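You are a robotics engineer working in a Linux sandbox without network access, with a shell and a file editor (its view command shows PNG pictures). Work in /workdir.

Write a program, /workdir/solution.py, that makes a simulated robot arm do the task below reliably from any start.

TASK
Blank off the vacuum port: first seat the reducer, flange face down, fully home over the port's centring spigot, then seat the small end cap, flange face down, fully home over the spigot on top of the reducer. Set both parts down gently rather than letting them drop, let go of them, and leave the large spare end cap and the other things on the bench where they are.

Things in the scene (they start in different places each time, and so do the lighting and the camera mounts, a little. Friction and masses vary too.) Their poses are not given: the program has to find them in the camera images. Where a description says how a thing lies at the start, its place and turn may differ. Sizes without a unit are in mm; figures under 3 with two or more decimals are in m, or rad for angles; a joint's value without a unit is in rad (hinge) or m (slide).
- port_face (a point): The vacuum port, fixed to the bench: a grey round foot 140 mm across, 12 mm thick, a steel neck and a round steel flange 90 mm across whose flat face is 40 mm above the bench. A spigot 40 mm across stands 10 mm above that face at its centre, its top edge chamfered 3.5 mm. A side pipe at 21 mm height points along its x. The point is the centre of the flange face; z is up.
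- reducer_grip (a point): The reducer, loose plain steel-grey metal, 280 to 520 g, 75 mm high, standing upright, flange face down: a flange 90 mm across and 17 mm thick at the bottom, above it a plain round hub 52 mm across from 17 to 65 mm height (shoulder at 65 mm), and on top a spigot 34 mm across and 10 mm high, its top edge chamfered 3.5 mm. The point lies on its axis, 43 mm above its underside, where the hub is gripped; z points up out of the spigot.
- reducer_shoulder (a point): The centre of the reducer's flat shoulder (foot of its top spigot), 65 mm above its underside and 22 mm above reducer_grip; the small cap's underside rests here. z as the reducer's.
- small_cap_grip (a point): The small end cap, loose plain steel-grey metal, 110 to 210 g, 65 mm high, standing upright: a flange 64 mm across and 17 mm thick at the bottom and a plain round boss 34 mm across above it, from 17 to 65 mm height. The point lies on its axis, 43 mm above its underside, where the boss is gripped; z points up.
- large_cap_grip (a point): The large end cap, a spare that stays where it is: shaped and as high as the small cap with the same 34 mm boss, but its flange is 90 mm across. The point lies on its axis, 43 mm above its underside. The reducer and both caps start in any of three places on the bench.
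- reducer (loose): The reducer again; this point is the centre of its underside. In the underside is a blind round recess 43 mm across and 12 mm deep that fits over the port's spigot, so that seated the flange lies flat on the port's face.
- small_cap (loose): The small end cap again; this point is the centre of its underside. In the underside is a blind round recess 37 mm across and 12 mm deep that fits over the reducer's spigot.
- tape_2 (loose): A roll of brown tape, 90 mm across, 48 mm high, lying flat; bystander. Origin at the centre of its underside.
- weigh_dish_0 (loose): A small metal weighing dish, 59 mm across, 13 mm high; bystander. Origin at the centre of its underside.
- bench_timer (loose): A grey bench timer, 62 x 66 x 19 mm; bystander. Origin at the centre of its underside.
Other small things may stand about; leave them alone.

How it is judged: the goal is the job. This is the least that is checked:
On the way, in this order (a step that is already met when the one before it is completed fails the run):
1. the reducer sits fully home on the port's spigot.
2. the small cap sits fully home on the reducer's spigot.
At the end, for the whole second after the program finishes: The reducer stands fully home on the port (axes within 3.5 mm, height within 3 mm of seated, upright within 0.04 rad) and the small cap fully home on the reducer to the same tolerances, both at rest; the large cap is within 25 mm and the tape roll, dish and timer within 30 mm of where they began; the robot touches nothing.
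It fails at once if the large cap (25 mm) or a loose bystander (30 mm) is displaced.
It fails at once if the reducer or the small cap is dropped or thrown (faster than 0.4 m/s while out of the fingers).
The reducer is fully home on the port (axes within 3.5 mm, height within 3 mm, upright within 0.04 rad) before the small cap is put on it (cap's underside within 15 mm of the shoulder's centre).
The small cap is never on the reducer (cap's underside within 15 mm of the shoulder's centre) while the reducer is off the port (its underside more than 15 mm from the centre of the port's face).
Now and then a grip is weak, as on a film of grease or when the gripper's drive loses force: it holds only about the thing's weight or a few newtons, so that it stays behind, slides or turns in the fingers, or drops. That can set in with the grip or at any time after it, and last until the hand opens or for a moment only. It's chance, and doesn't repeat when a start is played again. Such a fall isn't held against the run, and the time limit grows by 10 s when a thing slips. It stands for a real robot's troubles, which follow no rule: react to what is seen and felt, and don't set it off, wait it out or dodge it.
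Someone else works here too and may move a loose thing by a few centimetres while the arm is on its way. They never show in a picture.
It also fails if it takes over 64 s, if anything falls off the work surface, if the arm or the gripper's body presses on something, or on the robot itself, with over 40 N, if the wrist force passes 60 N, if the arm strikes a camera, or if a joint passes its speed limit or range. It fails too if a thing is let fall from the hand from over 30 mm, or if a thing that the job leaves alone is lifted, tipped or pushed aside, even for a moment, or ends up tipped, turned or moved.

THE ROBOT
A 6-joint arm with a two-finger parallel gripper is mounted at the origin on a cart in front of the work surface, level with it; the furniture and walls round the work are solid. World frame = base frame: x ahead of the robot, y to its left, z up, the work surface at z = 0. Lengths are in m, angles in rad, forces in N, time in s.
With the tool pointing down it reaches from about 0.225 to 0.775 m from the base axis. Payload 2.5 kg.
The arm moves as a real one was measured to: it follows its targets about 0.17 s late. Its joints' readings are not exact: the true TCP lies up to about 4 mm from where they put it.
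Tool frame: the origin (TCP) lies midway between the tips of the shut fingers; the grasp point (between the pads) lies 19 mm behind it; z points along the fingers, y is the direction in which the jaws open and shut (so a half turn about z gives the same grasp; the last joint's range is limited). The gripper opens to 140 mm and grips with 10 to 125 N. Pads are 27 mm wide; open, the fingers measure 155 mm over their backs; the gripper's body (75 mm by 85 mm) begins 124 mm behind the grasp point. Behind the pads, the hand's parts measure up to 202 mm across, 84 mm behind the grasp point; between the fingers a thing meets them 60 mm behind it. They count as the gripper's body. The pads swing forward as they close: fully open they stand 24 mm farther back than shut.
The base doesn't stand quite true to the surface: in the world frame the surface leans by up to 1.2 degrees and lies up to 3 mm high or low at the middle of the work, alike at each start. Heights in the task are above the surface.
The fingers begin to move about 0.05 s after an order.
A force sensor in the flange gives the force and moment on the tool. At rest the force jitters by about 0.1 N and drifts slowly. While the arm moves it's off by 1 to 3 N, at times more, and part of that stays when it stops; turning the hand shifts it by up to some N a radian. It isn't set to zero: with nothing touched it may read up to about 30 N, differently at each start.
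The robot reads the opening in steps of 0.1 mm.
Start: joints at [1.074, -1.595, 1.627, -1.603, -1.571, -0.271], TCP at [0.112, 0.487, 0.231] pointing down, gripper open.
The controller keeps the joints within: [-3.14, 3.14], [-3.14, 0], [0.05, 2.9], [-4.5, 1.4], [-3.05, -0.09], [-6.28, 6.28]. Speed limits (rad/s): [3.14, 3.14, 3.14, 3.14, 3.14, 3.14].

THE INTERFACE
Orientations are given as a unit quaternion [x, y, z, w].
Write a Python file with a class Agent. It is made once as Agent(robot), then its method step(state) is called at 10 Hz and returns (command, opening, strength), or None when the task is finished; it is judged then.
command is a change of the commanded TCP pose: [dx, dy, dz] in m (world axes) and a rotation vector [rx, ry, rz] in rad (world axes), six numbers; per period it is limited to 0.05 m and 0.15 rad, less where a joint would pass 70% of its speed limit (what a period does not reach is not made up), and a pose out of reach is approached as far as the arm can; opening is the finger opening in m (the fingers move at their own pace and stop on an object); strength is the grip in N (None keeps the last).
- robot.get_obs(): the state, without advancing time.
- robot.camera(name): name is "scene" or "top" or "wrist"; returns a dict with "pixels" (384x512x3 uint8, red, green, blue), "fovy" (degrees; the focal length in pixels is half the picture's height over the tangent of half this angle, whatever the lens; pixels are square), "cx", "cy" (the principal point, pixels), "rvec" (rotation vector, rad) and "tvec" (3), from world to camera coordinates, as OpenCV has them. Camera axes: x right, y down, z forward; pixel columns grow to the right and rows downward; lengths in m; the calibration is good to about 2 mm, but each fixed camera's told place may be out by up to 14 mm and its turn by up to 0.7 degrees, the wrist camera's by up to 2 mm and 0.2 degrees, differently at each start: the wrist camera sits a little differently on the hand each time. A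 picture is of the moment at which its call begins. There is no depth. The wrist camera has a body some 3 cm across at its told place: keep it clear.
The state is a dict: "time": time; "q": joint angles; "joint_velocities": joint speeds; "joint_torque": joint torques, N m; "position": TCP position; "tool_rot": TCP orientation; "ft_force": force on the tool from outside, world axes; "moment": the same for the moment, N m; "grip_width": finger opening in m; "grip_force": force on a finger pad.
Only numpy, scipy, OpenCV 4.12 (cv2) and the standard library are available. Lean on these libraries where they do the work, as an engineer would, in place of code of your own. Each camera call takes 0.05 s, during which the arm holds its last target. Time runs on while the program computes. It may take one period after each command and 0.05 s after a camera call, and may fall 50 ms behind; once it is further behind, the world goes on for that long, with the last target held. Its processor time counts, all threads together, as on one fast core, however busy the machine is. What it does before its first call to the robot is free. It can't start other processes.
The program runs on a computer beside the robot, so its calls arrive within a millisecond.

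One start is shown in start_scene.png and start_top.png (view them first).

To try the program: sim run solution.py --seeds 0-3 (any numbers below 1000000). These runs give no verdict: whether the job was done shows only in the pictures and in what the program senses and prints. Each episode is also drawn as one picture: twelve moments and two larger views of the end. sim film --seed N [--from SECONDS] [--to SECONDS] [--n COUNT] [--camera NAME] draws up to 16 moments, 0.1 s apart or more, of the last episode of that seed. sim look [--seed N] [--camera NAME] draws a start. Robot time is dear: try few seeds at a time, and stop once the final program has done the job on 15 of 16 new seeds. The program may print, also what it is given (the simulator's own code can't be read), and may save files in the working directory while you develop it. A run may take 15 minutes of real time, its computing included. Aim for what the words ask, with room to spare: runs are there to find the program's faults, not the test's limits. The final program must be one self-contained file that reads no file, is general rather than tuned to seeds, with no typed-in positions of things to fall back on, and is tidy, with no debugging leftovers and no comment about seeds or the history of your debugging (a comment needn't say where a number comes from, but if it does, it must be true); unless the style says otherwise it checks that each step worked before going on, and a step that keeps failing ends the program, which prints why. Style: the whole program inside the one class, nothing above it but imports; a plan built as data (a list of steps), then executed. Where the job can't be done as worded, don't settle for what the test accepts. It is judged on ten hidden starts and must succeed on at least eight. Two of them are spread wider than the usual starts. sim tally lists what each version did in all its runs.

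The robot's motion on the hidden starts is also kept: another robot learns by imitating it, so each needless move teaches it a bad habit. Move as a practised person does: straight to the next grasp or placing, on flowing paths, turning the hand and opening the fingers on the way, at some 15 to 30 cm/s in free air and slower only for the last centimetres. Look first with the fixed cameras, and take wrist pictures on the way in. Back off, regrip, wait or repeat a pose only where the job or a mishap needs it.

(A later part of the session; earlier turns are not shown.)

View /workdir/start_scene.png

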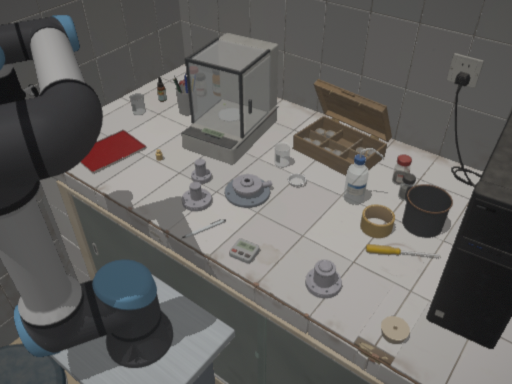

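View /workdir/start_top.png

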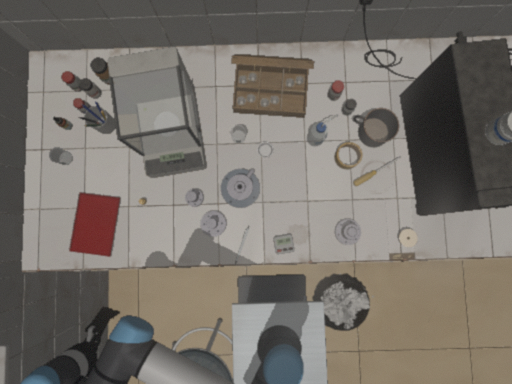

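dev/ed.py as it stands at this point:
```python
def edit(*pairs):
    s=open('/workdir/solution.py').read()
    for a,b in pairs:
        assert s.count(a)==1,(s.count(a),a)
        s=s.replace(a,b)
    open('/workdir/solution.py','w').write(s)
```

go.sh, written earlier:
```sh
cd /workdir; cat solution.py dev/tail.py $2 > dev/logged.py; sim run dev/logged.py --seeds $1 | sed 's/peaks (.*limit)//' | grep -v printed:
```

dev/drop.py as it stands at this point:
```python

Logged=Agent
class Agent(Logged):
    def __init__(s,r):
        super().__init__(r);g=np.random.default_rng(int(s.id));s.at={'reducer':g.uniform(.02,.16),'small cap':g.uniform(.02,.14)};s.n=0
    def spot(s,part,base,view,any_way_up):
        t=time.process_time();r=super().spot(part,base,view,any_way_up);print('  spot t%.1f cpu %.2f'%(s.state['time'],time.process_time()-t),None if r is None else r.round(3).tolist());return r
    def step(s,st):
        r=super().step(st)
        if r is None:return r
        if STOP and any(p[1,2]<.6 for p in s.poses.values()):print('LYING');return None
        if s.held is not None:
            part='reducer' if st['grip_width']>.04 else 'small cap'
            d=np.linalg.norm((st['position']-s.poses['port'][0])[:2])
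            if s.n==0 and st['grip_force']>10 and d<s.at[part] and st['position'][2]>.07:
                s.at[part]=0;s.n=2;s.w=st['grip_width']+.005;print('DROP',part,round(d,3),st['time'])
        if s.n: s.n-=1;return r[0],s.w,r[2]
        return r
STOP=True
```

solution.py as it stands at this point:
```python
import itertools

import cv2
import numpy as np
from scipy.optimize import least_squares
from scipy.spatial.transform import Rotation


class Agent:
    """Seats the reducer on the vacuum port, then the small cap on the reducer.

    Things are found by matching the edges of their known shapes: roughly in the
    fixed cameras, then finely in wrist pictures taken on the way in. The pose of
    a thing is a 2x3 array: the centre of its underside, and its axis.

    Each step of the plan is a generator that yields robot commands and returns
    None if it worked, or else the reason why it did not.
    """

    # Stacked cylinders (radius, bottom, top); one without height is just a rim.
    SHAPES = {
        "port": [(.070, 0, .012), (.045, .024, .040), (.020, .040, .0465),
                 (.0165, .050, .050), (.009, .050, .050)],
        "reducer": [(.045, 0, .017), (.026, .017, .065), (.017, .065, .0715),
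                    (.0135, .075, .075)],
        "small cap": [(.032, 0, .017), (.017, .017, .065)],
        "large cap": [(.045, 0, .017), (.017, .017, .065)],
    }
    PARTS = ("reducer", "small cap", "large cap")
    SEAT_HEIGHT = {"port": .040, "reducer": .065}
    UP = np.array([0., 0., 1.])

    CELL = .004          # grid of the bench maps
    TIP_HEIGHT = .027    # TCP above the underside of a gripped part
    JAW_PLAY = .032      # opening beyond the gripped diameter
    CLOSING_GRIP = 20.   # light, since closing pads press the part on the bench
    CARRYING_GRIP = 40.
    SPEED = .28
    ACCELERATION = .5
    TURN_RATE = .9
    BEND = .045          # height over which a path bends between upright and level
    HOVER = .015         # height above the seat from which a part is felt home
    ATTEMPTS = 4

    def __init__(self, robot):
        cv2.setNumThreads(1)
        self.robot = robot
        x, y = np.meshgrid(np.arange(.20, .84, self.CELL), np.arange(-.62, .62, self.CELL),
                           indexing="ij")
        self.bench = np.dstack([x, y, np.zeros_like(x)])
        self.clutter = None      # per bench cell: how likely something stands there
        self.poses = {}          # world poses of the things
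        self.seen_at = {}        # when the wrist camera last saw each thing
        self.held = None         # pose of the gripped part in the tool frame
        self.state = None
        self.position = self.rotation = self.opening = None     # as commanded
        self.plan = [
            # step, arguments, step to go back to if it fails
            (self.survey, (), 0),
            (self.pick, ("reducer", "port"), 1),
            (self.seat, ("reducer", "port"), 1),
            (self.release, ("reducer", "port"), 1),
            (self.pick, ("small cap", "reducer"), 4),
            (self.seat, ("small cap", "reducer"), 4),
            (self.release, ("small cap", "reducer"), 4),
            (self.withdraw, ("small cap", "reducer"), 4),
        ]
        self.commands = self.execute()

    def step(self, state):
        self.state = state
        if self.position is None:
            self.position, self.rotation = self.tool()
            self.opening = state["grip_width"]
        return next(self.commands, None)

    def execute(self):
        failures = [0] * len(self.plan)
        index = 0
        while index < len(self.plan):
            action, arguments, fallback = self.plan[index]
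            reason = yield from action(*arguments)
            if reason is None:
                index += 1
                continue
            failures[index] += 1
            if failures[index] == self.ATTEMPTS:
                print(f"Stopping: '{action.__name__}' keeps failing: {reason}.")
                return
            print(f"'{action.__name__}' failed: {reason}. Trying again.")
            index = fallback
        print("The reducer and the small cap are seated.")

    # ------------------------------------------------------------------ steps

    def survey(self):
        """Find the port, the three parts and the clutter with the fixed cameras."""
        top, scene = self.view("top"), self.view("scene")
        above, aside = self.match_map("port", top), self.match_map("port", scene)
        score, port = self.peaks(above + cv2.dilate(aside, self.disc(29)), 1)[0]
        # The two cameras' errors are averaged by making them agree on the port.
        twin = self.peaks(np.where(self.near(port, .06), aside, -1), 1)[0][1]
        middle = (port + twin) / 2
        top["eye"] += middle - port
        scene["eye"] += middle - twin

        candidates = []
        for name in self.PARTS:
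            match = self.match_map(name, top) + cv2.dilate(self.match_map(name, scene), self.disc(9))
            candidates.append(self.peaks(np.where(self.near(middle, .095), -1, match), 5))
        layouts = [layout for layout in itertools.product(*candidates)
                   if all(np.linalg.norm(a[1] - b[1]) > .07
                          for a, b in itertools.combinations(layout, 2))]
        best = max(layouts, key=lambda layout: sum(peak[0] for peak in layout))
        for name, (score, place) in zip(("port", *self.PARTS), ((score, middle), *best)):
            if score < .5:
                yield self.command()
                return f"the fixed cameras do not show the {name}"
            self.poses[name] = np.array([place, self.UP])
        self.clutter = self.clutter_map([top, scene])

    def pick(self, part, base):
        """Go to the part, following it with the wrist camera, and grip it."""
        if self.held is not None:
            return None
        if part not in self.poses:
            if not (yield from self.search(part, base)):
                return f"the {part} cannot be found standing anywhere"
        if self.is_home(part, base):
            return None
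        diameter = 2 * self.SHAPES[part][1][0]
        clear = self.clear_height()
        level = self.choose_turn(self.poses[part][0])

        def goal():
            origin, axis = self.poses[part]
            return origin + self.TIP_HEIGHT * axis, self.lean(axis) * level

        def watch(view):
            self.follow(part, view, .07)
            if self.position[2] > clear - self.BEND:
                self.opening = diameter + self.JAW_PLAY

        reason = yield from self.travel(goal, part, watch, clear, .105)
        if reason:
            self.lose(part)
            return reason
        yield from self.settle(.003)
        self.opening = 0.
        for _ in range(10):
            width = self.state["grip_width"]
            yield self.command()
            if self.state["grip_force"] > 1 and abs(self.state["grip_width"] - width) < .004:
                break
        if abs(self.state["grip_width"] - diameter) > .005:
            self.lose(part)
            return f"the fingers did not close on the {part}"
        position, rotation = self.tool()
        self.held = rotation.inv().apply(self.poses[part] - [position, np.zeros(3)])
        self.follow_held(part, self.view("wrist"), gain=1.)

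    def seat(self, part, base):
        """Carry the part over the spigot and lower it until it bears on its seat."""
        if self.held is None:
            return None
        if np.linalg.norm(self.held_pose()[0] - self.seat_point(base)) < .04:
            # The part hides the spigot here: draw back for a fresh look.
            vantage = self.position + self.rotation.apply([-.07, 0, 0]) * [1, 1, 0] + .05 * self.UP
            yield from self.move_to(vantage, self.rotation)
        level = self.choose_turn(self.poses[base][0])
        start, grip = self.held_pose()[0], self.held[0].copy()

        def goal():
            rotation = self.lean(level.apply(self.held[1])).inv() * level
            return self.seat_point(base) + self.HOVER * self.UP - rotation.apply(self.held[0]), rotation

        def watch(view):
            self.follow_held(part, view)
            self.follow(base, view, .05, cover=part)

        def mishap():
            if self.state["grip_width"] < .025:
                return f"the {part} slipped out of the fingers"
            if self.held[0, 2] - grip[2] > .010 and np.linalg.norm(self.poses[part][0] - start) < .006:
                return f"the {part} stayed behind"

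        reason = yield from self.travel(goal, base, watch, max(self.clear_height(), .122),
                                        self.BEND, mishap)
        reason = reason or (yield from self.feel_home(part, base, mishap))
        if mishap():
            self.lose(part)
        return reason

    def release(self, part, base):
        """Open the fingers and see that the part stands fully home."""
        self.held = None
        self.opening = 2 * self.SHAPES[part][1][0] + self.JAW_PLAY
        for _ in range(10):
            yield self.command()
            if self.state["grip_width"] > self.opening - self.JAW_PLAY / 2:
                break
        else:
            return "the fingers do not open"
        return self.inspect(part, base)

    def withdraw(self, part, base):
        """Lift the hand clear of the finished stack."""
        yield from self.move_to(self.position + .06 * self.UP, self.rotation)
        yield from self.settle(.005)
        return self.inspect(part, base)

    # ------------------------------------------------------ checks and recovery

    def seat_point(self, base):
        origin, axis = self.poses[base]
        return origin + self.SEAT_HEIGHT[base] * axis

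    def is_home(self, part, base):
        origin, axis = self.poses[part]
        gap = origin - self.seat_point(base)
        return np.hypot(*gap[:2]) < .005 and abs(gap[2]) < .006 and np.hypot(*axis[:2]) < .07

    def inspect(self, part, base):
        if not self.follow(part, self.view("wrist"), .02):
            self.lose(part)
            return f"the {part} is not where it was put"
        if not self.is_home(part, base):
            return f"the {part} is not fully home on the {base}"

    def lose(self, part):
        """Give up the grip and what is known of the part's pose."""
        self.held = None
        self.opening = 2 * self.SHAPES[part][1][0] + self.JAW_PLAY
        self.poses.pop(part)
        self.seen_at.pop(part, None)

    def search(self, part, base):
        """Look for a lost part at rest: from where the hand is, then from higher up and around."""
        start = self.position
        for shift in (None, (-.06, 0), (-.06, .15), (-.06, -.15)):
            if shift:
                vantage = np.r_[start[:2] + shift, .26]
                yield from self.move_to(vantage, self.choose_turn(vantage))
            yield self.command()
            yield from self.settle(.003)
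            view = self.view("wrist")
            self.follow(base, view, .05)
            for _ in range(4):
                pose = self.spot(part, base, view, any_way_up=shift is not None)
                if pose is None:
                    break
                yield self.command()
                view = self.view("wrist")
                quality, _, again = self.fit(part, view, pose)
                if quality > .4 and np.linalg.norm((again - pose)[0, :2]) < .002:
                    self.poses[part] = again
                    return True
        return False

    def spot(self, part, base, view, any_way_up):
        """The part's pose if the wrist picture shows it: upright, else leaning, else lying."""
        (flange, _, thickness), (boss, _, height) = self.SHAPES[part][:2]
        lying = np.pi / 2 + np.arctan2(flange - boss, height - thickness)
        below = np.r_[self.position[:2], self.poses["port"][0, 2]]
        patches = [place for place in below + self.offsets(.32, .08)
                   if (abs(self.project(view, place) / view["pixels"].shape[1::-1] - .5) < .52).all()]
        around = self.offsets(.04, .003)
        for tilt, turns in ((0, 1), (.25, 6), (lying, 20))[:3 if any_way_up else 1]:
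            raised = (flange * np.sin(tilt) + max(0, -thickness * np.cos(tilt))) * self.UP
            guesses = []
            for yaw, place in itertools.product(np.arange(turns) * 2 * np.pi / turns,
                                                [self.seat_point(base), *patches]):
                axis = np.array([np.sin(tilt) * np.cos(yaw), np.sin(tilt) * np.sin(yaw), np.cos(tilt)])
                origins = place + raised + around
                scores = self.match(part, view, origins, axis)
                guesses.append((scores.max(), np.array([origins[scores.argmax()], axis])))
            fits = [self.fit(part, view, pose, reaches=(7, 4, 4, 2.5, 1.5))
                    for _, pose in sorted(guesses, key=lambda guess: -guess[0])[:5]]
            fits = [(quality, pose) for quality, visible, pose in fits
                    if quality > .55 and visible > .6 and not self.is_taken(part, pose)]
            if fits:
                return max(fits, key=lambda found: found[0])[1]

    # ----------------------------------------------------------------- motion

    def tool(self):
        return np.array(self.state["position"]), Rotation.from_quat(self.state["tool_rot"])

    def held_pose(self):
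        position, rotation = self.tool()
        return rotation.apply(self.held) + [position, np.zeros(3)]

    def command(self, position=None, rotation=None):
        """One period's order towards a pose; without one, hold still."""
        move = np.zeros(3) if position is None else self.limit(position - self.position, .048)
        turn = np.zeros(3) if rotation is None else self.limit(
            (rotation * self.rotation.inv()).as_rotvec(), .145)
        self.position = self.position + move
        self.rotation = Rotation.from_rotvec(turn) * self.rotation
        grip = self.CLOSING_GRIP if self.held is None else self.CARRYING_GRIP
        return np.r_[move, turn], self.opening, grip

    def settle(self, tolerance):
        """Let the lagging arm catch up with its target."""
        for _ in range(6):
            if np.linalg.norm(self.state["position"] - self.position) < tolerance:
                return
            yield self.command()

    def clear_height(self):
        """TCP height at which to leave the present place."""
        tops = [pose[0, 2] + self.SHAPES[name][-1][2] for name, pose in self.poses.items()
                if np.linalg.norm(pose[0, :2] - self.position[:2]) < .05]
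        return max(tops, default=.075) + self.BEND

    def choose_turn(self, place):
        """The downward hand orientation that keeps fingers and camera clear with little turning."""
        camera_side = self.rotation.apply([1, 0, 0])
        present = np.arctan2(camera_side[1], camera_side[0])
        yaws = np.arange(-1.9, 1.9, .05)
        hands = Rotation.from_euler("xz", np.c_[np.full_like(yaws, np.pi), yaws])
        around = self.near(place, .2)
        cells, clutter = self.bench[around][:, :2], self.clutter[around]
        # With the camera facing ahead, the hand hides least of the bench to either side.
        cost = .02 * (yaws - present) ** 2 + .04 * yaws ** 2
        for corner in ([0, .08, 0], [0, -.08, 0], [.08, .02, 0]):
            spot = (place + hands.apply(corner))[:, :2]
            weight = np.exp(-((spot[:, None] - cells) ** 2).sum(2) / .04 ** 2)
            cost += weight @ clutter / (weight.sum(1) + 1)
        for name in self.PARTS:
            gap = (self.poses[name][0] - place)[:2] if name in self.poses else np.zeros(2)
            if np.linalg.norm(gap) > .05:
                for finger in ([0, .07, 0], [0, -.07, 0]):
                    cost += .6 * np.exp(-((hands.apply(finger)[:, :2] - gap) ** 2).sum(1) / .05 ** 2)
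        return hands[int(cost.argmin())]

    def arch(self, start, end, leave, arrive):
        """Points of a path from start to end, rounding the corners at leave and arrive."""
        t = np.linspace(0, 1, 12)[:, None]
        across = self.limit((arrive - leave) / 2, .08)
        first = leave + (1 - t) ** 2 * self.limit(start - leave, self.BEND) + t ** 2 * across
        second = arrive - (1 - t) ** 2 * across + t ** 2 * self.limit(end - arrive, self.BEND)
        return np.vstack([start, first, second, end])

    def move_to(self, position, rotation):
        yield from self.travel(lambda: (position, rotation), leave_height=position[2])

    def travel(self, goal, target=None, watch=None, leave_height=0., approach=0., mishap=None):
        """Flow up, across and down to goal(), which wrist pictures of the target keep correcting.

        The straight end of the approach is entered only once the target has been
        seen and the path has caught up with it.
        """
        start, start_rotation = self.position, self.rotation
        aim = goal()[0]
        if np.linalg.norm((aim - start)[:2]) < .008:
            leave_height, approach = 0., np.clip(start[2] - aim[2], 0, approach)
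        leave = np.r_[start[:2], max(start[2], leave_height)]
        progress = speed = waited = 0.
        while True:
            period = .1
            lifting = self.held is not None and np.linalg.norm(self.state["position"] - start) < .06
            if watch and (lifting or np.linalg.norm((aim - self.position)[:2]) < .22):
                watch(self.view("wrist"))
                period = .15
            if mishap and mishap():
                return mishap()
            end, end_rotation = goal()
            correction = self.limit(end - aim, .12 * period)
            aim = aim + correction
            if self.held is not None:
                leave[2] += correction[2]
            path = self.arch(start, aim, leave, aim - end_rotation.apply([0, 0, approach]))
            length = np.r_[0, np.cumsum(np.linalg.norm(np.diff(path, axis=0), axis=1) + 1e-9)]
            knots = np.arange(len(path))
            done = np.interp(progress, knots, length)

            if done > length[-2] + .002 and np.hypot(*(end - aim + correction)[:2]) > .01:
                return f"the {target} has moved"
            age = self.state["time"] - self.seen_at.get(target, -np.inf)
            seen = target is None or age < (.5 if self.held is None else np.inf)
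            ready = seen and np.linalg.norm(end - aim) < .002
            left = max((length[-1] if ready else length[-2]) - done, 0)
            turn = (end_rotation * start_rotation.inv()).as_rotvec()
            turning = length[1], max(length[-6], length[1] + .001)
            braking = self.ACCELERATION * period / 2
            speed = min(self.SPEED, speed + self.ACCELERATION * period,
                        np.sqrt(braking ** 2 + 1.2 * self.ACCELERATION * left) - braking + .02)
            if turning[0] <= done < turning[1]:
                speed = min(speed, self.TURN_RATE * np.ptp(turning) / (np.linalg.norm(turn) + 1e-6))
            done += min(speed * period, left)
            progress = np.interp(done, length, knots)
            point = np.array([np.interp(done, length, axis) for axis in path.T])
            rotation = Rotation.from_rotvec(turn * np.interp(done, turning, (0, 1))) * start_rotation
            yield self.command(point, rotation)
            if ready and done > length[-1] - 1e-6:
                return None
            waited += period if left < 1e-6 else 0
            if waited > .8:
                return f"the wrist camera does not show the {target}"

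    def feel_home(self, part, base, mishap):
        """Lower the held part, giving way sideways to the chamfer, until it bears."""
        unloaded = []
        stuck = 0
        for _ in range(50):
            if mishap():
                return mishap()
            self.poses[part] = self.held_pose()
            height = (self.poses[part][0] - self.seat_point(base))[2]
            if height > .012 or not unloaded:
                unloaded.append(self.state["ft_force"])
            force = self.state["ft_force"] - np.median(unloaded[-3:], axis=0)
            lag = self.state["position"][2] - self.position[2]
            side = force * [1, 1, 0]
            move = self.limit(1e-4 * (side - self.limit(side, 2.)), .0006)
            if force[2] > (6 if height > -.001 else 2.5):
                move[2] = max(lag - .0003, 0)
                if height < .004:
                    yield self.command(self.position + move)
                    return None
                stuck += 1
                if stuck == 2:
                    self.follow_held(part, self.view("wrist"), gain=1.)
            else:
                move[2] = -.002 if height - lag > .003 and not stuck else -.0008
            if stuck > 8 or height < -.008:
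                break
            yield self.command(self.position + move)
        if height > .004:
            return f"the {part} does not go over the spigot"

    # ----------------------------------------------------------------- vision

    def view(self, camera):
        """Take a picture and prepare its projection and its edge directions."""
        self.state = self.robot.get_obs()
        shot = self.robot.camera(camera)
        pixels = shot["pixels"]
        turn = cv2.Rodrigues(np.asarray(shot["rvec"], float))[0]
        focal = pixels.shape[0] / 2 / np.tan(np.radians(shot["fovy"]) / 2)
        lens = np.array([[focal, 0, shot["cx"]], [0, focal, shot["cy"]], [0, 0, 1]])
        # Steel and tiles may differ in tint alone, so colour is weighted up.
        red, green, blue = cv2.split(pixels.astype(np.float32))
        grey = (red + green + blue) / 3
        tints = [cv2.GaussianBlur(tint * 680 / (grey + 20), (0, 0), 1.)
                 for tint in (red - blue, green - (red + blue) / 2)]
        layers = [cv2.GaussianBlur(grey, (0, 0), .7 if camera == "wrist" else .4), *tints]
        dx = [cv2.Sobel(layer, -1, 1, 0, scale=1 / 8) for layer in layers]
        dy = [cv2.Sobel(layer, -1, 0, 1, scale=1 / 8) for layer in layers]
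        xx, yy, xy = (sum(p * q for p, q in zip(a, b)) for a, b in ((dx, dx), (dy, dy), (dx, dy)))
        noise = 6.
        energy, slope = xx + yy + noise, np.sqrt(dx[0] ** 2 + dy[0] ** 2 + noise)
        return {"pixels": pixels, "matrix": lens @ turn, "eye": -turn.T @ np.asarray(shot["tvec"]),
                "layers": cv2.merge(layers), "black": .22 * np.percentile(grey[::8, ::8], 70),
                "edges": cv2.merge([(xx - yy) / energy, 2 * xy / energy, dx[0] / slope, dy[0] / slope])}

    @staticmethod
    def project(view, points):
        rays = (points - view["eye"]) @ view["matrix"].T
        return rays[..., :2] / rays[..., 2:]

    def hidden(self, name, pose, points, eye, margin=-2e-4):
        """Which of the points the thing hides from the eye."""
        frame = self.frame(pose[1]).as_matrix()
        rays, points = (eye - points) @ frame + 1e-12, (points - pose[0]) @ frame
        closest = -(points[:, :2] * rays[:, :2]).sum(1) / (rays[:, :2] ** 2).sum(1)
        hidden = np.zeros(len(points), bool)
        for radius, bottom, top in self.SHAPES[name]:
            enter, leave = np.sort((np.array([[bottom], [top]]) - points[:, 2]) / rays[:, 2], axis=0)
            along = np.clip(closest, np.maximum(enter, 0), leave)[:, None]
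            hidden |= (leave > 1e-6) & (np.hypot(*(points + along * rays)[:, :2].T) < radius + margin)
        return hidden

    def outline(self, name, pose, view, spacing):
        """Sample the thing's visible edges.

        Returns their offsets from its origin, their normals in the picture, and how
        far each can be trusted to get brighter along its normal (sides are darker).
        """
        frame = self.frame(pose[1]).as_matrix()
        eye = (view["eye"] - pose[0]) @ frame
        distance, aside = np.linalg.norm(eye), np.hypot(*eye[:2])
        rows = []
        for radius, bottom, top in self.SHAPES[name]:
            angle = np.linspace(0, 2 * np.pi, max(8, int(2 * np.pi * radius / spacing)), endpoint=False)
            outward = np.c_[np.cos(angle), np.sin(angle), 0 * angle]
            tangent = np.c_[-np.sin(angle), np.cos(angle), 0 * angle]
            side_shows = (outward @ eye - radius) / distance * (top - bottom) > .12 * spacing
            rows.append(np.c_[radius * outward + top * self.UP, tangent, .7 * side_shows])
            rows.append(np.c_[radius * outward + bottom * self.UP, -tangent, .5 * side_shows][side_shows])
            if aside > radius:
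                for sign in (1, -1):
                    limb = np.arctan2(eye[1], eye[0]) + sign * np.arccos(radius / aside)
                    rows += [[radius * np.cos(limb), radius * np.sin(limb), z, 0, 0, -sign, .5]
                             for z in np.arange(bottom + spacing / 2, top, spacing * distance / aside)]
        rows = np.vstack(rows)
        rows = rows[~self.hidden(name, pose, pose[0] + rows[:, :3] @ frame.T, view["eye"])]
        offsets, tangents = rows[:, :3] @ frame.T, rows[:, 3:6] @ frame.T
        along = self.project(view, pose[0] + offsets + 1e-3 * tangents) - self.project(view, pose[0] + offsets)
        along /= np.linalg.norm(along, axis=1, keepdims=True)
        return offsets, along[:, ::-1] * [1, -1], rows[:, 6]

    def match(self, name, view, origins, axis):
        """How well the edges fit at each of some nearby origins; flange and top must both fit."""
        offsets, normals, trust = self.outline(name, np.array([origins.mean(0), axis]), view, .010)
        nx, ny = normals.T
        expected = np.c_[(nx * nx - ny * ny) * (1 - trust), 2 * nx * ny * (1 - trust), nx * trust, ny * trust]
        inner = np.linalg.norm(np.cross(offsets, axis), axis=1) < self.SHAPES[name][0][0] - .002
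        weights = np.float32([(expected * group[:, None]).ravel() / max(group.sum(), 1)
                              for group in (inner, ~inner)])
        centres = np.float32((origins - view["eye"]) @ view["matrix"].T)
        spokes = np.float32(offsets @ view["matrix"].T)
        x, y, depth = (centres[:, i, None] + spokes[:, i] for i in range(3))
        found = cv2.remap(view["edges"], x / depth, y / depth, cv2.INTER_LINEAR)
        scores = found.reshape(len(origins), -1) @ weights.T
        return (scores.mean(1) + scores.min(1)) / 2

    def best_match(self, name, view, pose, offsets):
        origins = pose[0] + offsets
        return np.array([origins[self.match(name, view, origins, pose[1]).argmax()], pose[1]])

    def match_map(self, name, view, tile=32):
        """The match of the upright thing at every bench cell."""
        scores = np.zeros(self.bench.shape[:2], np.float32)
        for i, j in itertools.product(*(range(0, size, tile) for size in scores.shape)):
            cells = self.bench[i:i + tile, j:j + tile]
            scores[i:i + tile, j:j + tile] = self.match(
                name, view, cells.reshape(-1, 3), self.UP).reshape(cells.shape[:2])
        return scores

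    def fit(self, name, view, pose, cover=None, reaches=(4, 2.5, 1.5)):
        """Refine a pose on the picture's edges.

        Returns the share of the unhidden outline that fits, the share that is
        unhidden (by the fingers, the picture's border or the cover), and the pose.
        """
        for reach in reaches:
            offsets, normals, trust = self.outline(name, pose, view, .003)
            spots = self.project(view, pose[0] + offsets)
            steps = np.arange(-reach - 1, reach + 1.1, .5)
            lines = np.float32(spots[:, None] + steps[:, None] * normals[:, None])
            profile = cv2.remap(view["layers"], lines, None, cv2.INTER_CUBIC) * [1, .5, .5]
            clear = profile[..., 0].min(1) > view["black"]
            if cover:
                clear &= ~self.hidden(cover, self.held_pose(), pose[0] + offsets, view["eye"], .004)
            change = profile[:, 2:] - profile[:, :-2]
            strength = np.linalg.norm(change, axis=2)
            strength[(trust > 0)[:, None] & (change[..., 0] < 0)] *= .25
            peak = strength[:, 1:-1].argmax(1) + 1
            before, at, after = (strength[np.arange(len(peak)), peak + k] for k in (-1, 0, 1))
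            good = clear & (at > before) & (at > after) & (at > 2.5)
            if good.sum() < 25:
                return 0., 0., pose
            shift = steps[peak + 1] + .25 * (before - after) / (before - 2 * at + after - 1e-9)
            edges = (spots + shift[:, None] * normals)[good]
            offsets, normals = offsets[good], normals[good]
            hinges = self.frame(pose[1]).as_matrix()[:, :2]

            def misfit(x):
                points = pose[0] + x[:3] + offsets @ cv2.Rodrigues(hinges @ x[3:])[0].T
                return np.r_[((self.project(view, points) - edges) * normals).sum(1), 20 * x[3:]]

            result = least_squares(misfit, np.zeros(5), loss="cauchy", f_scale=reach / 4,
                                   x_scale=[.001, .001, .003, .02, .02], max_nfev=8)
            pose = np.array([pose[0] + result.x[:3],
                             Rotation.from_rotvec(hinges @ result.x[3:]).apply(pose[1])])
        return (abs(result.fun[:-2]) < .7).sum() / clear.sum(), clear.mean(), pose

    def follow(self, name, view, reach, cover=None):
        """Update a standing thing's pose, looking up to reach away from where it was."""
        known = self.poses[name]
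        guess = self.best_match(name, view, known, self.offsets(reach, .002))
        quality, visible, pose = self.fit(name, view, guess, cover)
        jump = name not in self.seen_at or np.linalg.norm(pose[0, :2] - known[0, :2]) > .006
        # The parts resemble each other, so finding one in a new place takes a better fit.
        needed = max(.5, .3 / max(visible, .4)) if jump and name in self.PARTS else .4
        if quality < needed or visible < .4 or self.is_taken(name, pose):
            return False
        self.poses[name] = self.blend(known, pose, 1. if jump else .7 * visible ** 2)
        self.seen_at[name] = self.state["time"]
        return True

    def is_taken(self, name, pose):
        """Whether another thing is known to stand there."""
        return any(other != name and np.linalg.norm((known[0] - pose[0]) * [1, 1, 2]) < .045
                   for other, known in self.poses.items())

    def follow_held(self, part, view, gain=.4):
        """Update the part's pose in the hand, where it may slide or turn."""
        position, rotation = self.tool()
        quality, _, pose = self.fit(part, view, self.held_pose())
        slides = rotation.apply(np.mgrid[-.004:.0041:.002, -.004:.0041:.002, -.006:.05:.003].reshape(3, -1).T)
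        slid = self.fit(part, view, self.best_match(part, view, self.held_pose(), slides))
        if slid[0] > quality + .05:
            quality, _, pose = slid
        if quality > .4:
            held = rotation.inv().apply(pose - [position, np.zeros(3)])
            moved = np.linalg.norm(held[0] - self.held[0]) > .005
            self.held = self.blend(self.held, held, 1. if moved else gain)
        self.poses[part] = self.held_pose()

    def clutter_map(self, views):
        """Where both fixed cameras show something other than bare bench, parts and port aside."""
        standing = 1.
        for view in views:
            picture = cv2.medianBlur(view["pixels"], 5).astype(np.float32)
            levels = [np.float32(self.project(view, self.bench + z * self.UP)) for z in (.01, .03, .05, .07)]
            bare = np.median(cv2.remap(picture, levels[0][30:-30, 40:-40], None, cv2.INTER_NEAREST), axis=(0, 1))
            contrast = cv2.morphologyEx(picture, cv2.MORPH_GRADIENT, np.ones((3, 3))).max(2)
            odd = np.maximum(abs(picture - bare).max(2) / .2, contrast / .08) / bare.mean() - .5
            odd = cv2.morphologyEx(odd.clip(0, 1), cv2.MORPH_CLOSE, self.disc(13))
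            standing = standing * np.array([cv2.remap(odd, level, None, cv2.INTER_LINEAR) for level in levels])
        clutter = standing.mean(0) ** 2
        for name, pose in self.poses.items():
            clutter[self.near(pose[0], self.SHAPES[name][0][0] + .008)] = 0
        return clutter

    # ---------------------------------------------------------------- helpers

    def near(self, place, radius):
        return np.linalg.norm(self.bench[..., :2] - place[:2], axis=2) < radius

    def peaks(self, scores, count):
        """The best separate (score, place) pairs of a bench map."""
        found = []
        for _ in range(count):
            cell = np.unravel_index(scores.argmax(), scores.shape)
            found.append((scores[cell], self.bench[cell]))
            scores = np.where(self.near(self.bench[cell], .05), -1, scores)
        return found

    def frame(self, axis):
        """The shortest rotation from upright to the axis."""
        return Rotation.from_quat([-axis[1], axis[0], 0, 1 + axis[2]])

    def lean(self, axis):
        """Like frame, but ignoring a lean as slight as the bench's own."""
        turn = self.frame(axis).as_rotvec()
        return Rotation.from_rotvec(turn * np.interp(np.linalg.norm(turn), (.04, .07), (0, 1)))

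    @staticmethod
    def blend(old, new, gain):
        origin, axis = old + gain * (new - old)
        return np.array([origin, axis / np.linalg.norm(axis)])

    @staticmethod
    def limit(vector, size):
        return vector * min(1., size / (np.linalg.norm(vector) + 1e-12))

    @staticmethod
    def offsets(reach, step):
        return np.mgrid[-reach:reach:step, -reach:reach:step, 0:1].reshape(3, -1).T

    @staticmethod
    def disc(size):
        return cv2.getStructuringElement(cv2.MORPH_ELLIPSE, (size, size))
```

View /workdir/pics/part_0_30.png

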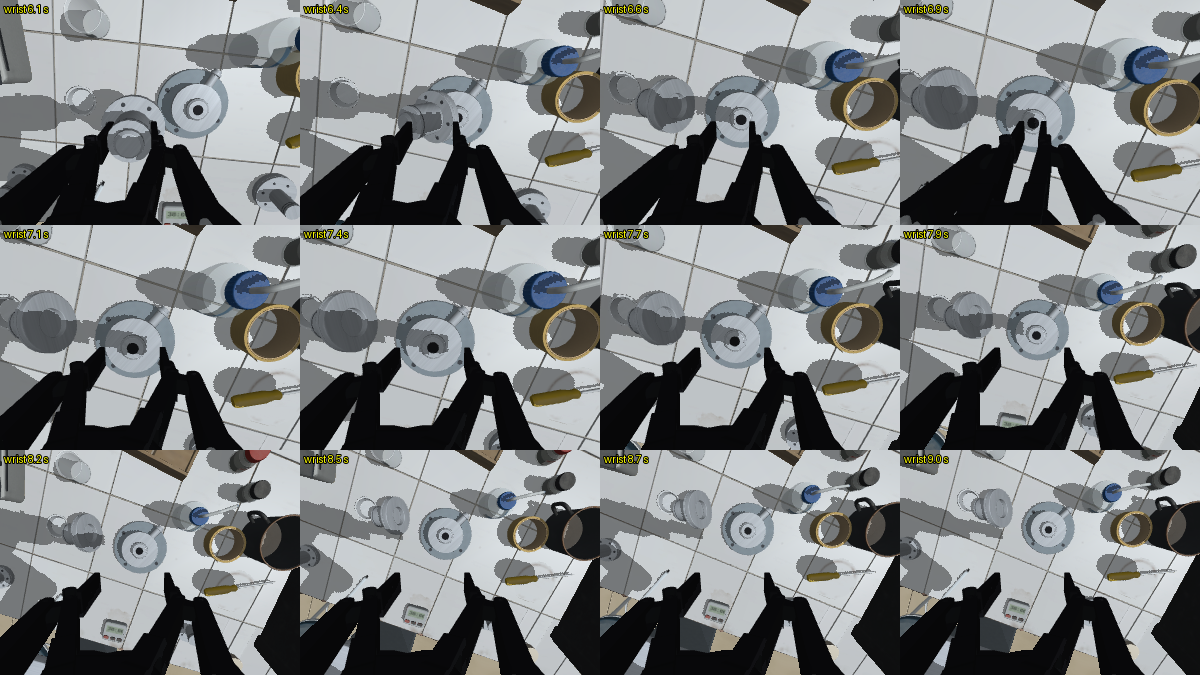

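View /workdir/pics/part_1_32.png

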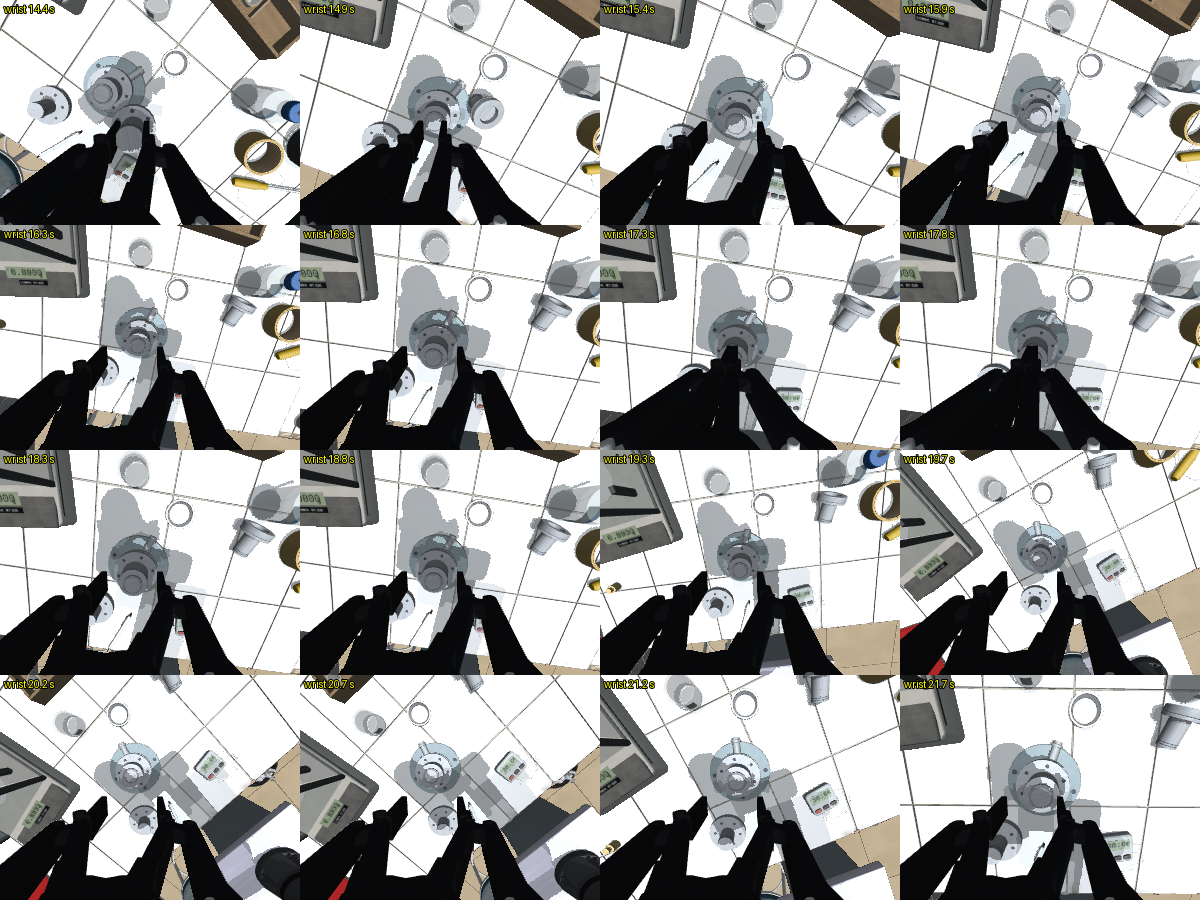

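```bash
cd /workdir/dev; python3 - <<'E'
from ed import edit
s=open('../solution.py').read()
sec=lambda a,b:s[s.index(a):s.index(b)]
edit(
(sec("    SHAPES = {","    PARTS ="),'''    SHAPES = {
        "port": [(.070, 0, .012), (.045, .024, .040), (.020, .040, .0465),
                 (.0165, .050, .050), (.009, .050, .050)],
        "reducer": [(.045, 0, .017), (.026, .017, .065), (.017, .065, .0715),
                    (.0135, .075, .075), (.0215, 0, 0)],
        "small cap": [(.032, 0, .017), (.017, .017, .065), (.0185, 0, 0)],
        "large cap": [(.045, 0, .017), (.017, .017, .065)],
    }
'''),
("    UP = np.array([0., 0., 1.])\n","    UP = np.array([0., 0., 1.])\n    HAND_DOWN = Rotation.from_euler(\"x\", np.pi)\n"),
(sec("    CLOSING_GRIP =","    SPEED ="),"    GRIP = 25.\n"),
("        grip = self.CLOSING_GRIP if self.held is None else self.CARRYING_GRIP\n        return np.r_[move, turn], self.opening, grip","        return np.r_[move, turn], self.opening, self.GRIP"),
("    ATTEMPTS = 4\n","    TOPPLED = .6         # tilt beyond which a part is gripped from the side\n    ATTEMPTS = 4\n"),
("        self.state = None\n","        self.lost_at = None      # where a lost part was last known to be\n        self.forces = []\n        self.state = None\n"),
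("        self.state = state\n","        self.state = state\n        self.forces = self.forces[-4:] + [state[\"ft_force\"]]\n"),
("cannot be found standing anywhere","cannot be found"),
(sec("        level = self.choose_turn(self.poses[part][0])","        def watch(view):\n            self.follow(part"),'''        toppled = self.tilt(self.poses[part][1]) > self.TOPPLED
        hand = self.slanted_hand(part) if toppled else self.choose_turn(self.poses[part][0])
        if hand is None:
            return f"the {part} has toppled where the hand has no room to stand it up"

        def goal():
            origin, axis = self.poses[part]
            if toppled:
                return origin + .045 * axis + hand.apply([0, 0, .012]), hand
            return origin + self.TIP_HEIGHT * axis, self.lean(axis) * hand

        def mishap():
            if np.linalg.norm(self.forces[-1] - self.forces[0]) > 20 and self.is_descending():
                return "the hand bumped into something"

'''),
("watch, clear, .105)","watch, clear, .15 if toppled else .105, mishap)"),
("""        start, grip = self.held_pose()[0], self.held[0].copy()
""","""        clear = max(self.clear_height(), .122)
        if self.tilt(-self.held[1]) > self.TOPPLED / 2:
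            # The hand will lean over: let it do so sideways, towards the middle of the bench.
            x, y, z = self.seat_point(base)
            level = self.hand(np.arctan2(y, x) + np.copysign(1.1, y))
            clear = z + .11
        start, grip = self.held_pose()[0], self.held[0].copy()
"""),
("""            if self.held[0, 2] - grip[2] > .010 and np.linalg.norm(self.poses[part][0] - start) < .006:
""","""            slid = np.linalg.norm(self.held[0] - grip) > .010
            if slid and np.linalg.norm(self.poses[part][0] - start) < .006:
"""),
("""watch, max(self.clear_height(), .122),
                                        self.BEND, mishap)""","watch, clear, self.BEND, mishap)"),
("        self.poses.pop(part)\n","        self.lost_at = self.poses.pop(part)[0]\n"),
(sec("    def search(","    # ----------------------------------------------------------------- motion"),'''    def search(self, part, base):
        """Look for a lost part at rest: from where the hand is, then from above and behind."""
        for back in (None, .08, .2):
            if back:
                radius = np.hypot(*self.lost_at[:2])
                vantage = np.r_[self.lost_at[:2] * max(radius - back, .3) / radius, .22]
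                yield from self.move_to(vantage, self.choose_turn(vantage))
            yield self.command()
            yield from self.settle(.003)
            view = self.view("wrist")
            self.follow(base, view, .05)
            for _ in range(4):
                pose = self.spot(part, base, view, any_way_up=back is not None)
                if pose is None:
                    break
                yield self.command()
                view = self.view("wrist")
                quality, _, again = self.fit(part, view, pose)
                if quality > .4 and np.linalg.norm((again - pose)[0, :2]) < .003:
                    self.poses[part] = again
                    self.seen_at[part] = self.state["time"]
                    return True
        return False

    def spot(self, part, base, view, any_way_up):
        """The part's pose if the wrist picture shows it: upright, else lying, else leaning."""
        (flange, _, thickness), (boss, _, height) = self.SHAPES[part][:2]
        lying = np.pi / 2 + np.arctan2(flange - boss, height - thickness)
        below = np.r_[self.lost_at[:2], self.poses["port"][0, 2]]
        patches = [place for place in below + self.offsets(.32, .08)
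                   if (abs(self.project(view, place) / view["pixels"].shape[1::-1] - .5) < .52).all()]
        around = self.offsets(.04, .003)
        for tilt, turns in ((0, 1), (lying, 20), (.3, 6))[:3 if any_way_up else 1]:
            guesses = []
            for yaw, place in itertools.product(np.arange(turns) * 2 * np.pi / turns,
                                                [self.seat_point(base), *patches]):
                axis = np.array([np.sin(tilt) * np.cos(yaw), np.sin(tilt) * np.sin(yaw), np.cos(tilt)])
                origins = place + self.rest_height(part, axis) * self.UP + around
                scores = self.match(part, view, origins, axis)
                guesses.append((scores.max(), np.array([origins[scores.argmax()], axis])))
            likely = (pose for _, pose in sorted(guesses, key=lambda guess: -guess[0])
                      if self.can_rest(part, base, pose))
            fits = [self.fit(part, view, pose, reaches=(6, 4, 2.5, 2.5, 1.5))
                    for pose in itertools.islice(likely, 6)]
            fits = [(quality, pose) for quality, visible, pose in fits
                    if quality > .5 and visible > .6 and self.can_rest(part, base, pose)]
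            if fits:
                return max(fits, key=lambda found: found[0])[1]

    def rest_height(self, part, axis):
        """Height of a tilted part's origin above the lowest point of its flange."""
        radius, _, thickness = self.SHAPES[part][0]
        return radius * np.hypot(*axis[:2]) - thickness * min(axis[2], 0)

    def can_rest(self, part, base, pose):
        """Whether the pose is one the part could keep: on its spigot, or on a free spot of the bench."""
        gap = pose[0] - self.seat_point(base)
        if np.hypot(*gap[:2]) < .025 and -.006 < gap[2] < .016:
            return self.tilt(pose[1]) < self.TOPPLED
        lowest = pose[0, 2] - self.rest_height(part, pose[1]) - self.poses["port"][0, 2]
        middle = pose[0] + .025 * pose[1]
        return -.015 < lowest < .022 and all(np.hypot(*(known[0] - middle)[:2]) > .065
                                             for known in self.poses.values())

    def slanted_hand(self, part):
        """The hand's orientation for gripping a toppled part, or None if there is no room."""
        origin, axis = self.poses[part]
        hand = self.hand(np.arctan2(axis[1], axis[0]), max(self.TOPPLED, self.tilt(axis) - 1.2))
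        spine = origin + .045 * axis - np.linspace(0, .33, 23)[:, None] * hand.apply(self.UP)
        wrist = spine[-1]
        if not .25 < np.hypot(*wrist[:2]) < .82 or self.clutter[self.near(wrist, .08)].mean() > .6:
            return None
        for name, pose in self.poses.items():
            close = np.hypot(*(spine - pose[0])[:, :2].T) < self.SHAPES[name][1][0] + .02
            if name != part and (close & (spine[:, 2] < self.top(name) + .02)).any():
                return None
        return hand

'''),
("    def held_pose(self):",'''    def hand(self, yaw, slant=0.):
        """The hand pointing down with its camera side towards yaw, leaning that way by slant."""
        return Rotation.from_euler("yz", [slant, yaw]) * self.HAND_DOWN

    def is_descending(self):
        return self.position[2] < self.state["position"][2] - .003

    def held_pose(self):'''),
('''        """Let the lagging arm catch up with its target."""
        for _ in range(6):
            if np.linalg.norm(self.state["position"] - self.position) < tolerance:
                return
            yield self.command()
''','''        """Let the lagging arm catch up with its target, or accept where it got to."""
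        for _ in range(10):
            if np.linalg.norm(self.state["position"] - self.position) < tolerance:
                return
            yield self.command()
        self.position, self.rotation = self.tool()

    def top(self, name):
        return self.poses[name][0, 2] + max(top for _, _, top in self.SHAPES[name])
'''),
("tops = [pose[0, 2] + self.SHAPES[name][-1][2] for","tops = [self.top(name) for"),
(sec("        start, start_rotation = self.position","    # ----------------------------------------------------------------- vision"),'''        start, start_angles = self.position, (self.rotation * self.HAND_DOWN).as_euler("xyz")
        aim = goal()[0]
        if np.linalg.norm((aim - start)[:2]) < .008:
            leave_height, approach = 0., np.clip(start[2] - aim[2], 0, approach)
        leave = np.r_[start[:2], max(start[2], leave_height)]
        progress = speed = waited = 0.
        while True:
            period = .1
            lifting = self.held is not None and np.linalg.norm(self.state["position"] - start) < .06
            if watch and (lifting or np.linalg.norm((aim - self.position)[:2]) < .22):
                watch(self.view("wrist"))
                period = .15
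            if mishap and mishap():
                return mishap()

            end, end_rotation = goal()
            error = end - aim
            correction = self.limit(error, .12 * period)
            aim = aim + correction
            if self.held is not None:
                leave[2] += correction[2]
            path = self.arch(start, aim, leave, aim - end_rotation.apply([0, 0, approach]))
            length = np.r_[0, np.cumsum(np.linalg.norm(np.diff(path, axis=0), axis=1) + 1e-9)]
            knots = np.arange(len(path))
            done = np.interp(progress, knots, length)
            if done > length[-2] + .002 and np.hypot(*error[:2]) > .01:
                return f"the {target} has moved"

            age = self.state["time"] - self.seen_at.get(target, -np.inf)
            seen = target is None or age < (.5 if self.held is None else np.inf)
            ready = done > length[-2] + .002 or seen and np.linalg.norm(end - aim) < .002
            left = max((length[-1] if ready else length[-2]) - done, 0)
            braking = self.ACCELERATION * period / 2
            speed = min(self.SPEED, speed + self.ACCELERATION * period,
                        np.sqrt(braking ** 2 + 1.2 * self.ACCELERATION * left) - braking + .02)
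            # The hand turns between the two bends, slowing the move if it has to.
            turn = (end_rotation * self.HAND_DOWN).as_euler("xyz") - start_angles
            turning = length[1], max(length[-6], length[1] + .001)
            turning_speed = self.TURN_RATE * np.ptp(turning) / (np.linalg.norm(turn) + 1e-6)
            if done < turning[1] and np.linalg.norm(turn) > .1:
                speed = min(speed, max(turning[0] - done, 0) / period + turning_speed)

            done += min(speed * period, left)
            progress = np.interp(done, length, knots)
            point = np.array([np.interp(done, length, axis) for axis in path.T])
            angles = start_angles + turn * np.interp(done, turning, (0, 1))
            yield self.command(point, Rotation.from_euler("xyz", angles) * self.HAND_DOWN)
            if ready and done > length[-1] - 1e-6:
                return None
            waited += period if left < 1e-6 else 0
            if waited > .8:
                return f"the wrist camera does not show the {target}"

    def feel_home(self, part, base, mishap):
        """Lower the held part, giving way sideways to the chamfer, until it bears."""
        unloaded = np.median(self.forces, axis=0)
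        stuck = 0
        for _ in range(50):
            if mishap():
                return mishap()
            self.poses[part] = self.held_pose()
            height = (self.poses[part][0] - self.seat_point(base))[2]
            force = self.state["ft_force"] - unloaded
            if height > .011 and np.linalg.norm(force) < 4:
                unloaded = unloaded + .4 * force
            lag = self.state["position"][2] - self.position[2]
            side = force * [1, 1, 0]
            move = self.limit(1e-4 * (side - self.limit(side, 2.)), .0006)
            if force[2] > (6 if height > -.001 else 2.5):
                move[2] = max(lag - .0003, 0)
                yield self.command(self.position + move)
                if height < .004:
                    return None
                # Bearing too early: it is on the chamfer, or it has slid in the fingers.
                if not stuck:
                    self.follow_held(part, self.view("wrist"), gain=1.)
                stuck += 1
            else:
                move[2] = -.002 if height - lag > .003 and not stuck else -.0008
                yield self.command(self.position + move)
            if stuck > 8 or height < -.006:
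                break
        if height > .004:
            return f"the {part} does not go over the spigot"

'''),
("""            rows.append(np.c_[radius * outward + bottom * self.UP, -tangent, .5 * side_shows][side_shows])
""","""            lower_rim = np.c_[radius * outward + bottom * self.UP, -tangent, .5 * side_shows]
            rows.append(lower_rim[side_shows | (eye[2] < bottom < top)])
"""),
("* [1, -1], rows[:, 6]","* [1, -1], rows[:, 6] * (self.tilt(pose[1]) < self.TOPPLED)"),
("get brighter along its normal (sides are darker).","get brighter along its normal (upright sides are darker)."),
("        if quality < needed or visible < .4 or self.is_taken(name, pose):","        if quality < needed or visible < .4 or abs((pose - known)[0, 2]) > .025 or self.is_taken(name, pose):"),
("    @staticmethod\n    def blend","    @staticmethod\n    def tilt(axis):\n        return np.arctan2(np.hypot(*axis[:2]), axis[2])\n\n    @staticmethod\n    def blend"),
("and np.hypot(*axis[:2]) < .07","and self.tilt(axis) < .07"),
)
E
sed -i "s/^STOP=True/STOP=False/; s/g.uniform(.02,.16)/g.uniform(.09,.13)/; s/g.uniform(.02,.14)/g.uniform(.07,.11)/" drop.py
sed -i "s|        t=time.process_time();r=super|        any_way_up and pickle.dump((part,base,view,s.poses,s.lost_at),open('/workdir/data/spot_%s_%02d.pkl'%(s.id,s.state['time']),'wb'));t=time.process_time();r=super|" drop.py
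sh go.sh 30,32,34 dev/drop.py
```

```text
seed 30: stopped at 38.78 s: the program stopped with an error, or used up its computing time (38.78 s, 5.43 s of it while the program computed)
  : {'wrist_N': 8.65, 'joint_speed': 0.42}
    Traceback (most recent call last):
      File "/workdir/dev/logged.py", line 768, in step
        r=super().step(st)
      File "/workdir/dev/logged.py", line 758, in step
        if r is None:pickle.dump((s.shots,s.fits),open('/workdir/data/run_%s.pkl'%s.id,'wb'))
                     ~~~~~~~~~~~^^^^^^^^^^^^^^^^^^^^^^^^^^^^^^^^^^^^^^^^^^^^^^^^^^^^^^^^^^^^^
    OSError: [Errno 27] File too large
    id 019827
    DROP reducer 0.098 6.15
      feel 0.0s [-0.7  2.9 25.7]
    'seat' failed: the reducer slipped out of the fingers. Trying again.
      spot t7.0 cpu 0.17 None
      spot t8.7 cpu 1.69 [[0.612, 0.084, 0.042], [-0.208, 0.912, -0.355]]
      feel 0.9s [ 0.5 -1.4  2.9]
    t19.8 reducer gap [ 0.1 -0.8  3. ] [-0.003 -0.   ] q0.60
    DROP small cap 0.1 25.1583
      feel 0.0s [-1.8  2.8 24.1]
    'seat' failed: the small cap slipped out of the fingers. Trying again.
      spot t26.0 cpu 0.14 None
      spot t27.4 cpu 1.19 [[0.513, -0.285, 0.043], [0.972, 0.001, -0.236]]
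      spot t28.8 cpu 1.20 [[0.499, 0.126, 0.032], [0.395, -0.869, -0.298]]
      feel 1.0s [ 0.2 -0.2  1.5]
    t37.9 small cap gap [-0.   0.2  1.7] [-0.005  0.001] q0.65
    t38.7 small cap gap [ 0.6 -0.4  0.1] [-0.008 -0.001] q0.58
    The reducer and the small cap are seated.
seed 32: stopped at 5.25 s: the force at the wrist passed 60 N (5.25 s, 0.67 s of it while the program computed)
  : {'wrist_N': 61.6, 'joint_speed': 0.19}
    id 019237
    DROP reducer 0.088 4.9167
seed 34: ran (36.08 s, 19.07 s of it while the program computed)
  : {'wrist_N': 7.48, 'joint_speed': 0.3}
    id 239033
    DROP reducer 0.1 5.35
      feel 0.0s [-1.3  2.8 26. ]
    'seat' failed: the reducer slipped out of the fingers. Trying again.
      spot t6.2 cpu 0.15 None
      spot t8.0 cpu 2.31 None
      spot t11.7 cpu 1.76 None
    'pick' failed: the reducer cannot be found. Trying again.
      spot t13.7 cpu 0.17 None
      spot t15.1 cpu 2.26 None
      spot t18.7 cpu 1.81 None
    'pick' failed: the reducer cannot be found. Trying again.
      spot t20.8 cpu 0.18 None
      spot t22.1 cpu 2.26 None
      spot t25.7 cpu 1.76 None
    'pick' failed: the reducer cannot be found. Trying again.
      spot t27.8 cpu 0.17 None
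      spot t29.1 cpu 2.26 None
      spot t32.8 cpu 1.80 None
    Stopping: 'pick' keeps failing: the reducer cannot be found.
seed 30 drawn, picture: /workdir/pics/film_41_30.png
seed 32 drawn, picture: /workdir/pics/film_41_32.png
seed 34 drawn, picture: /workdir/pics/film_41_34.png
3 run
```

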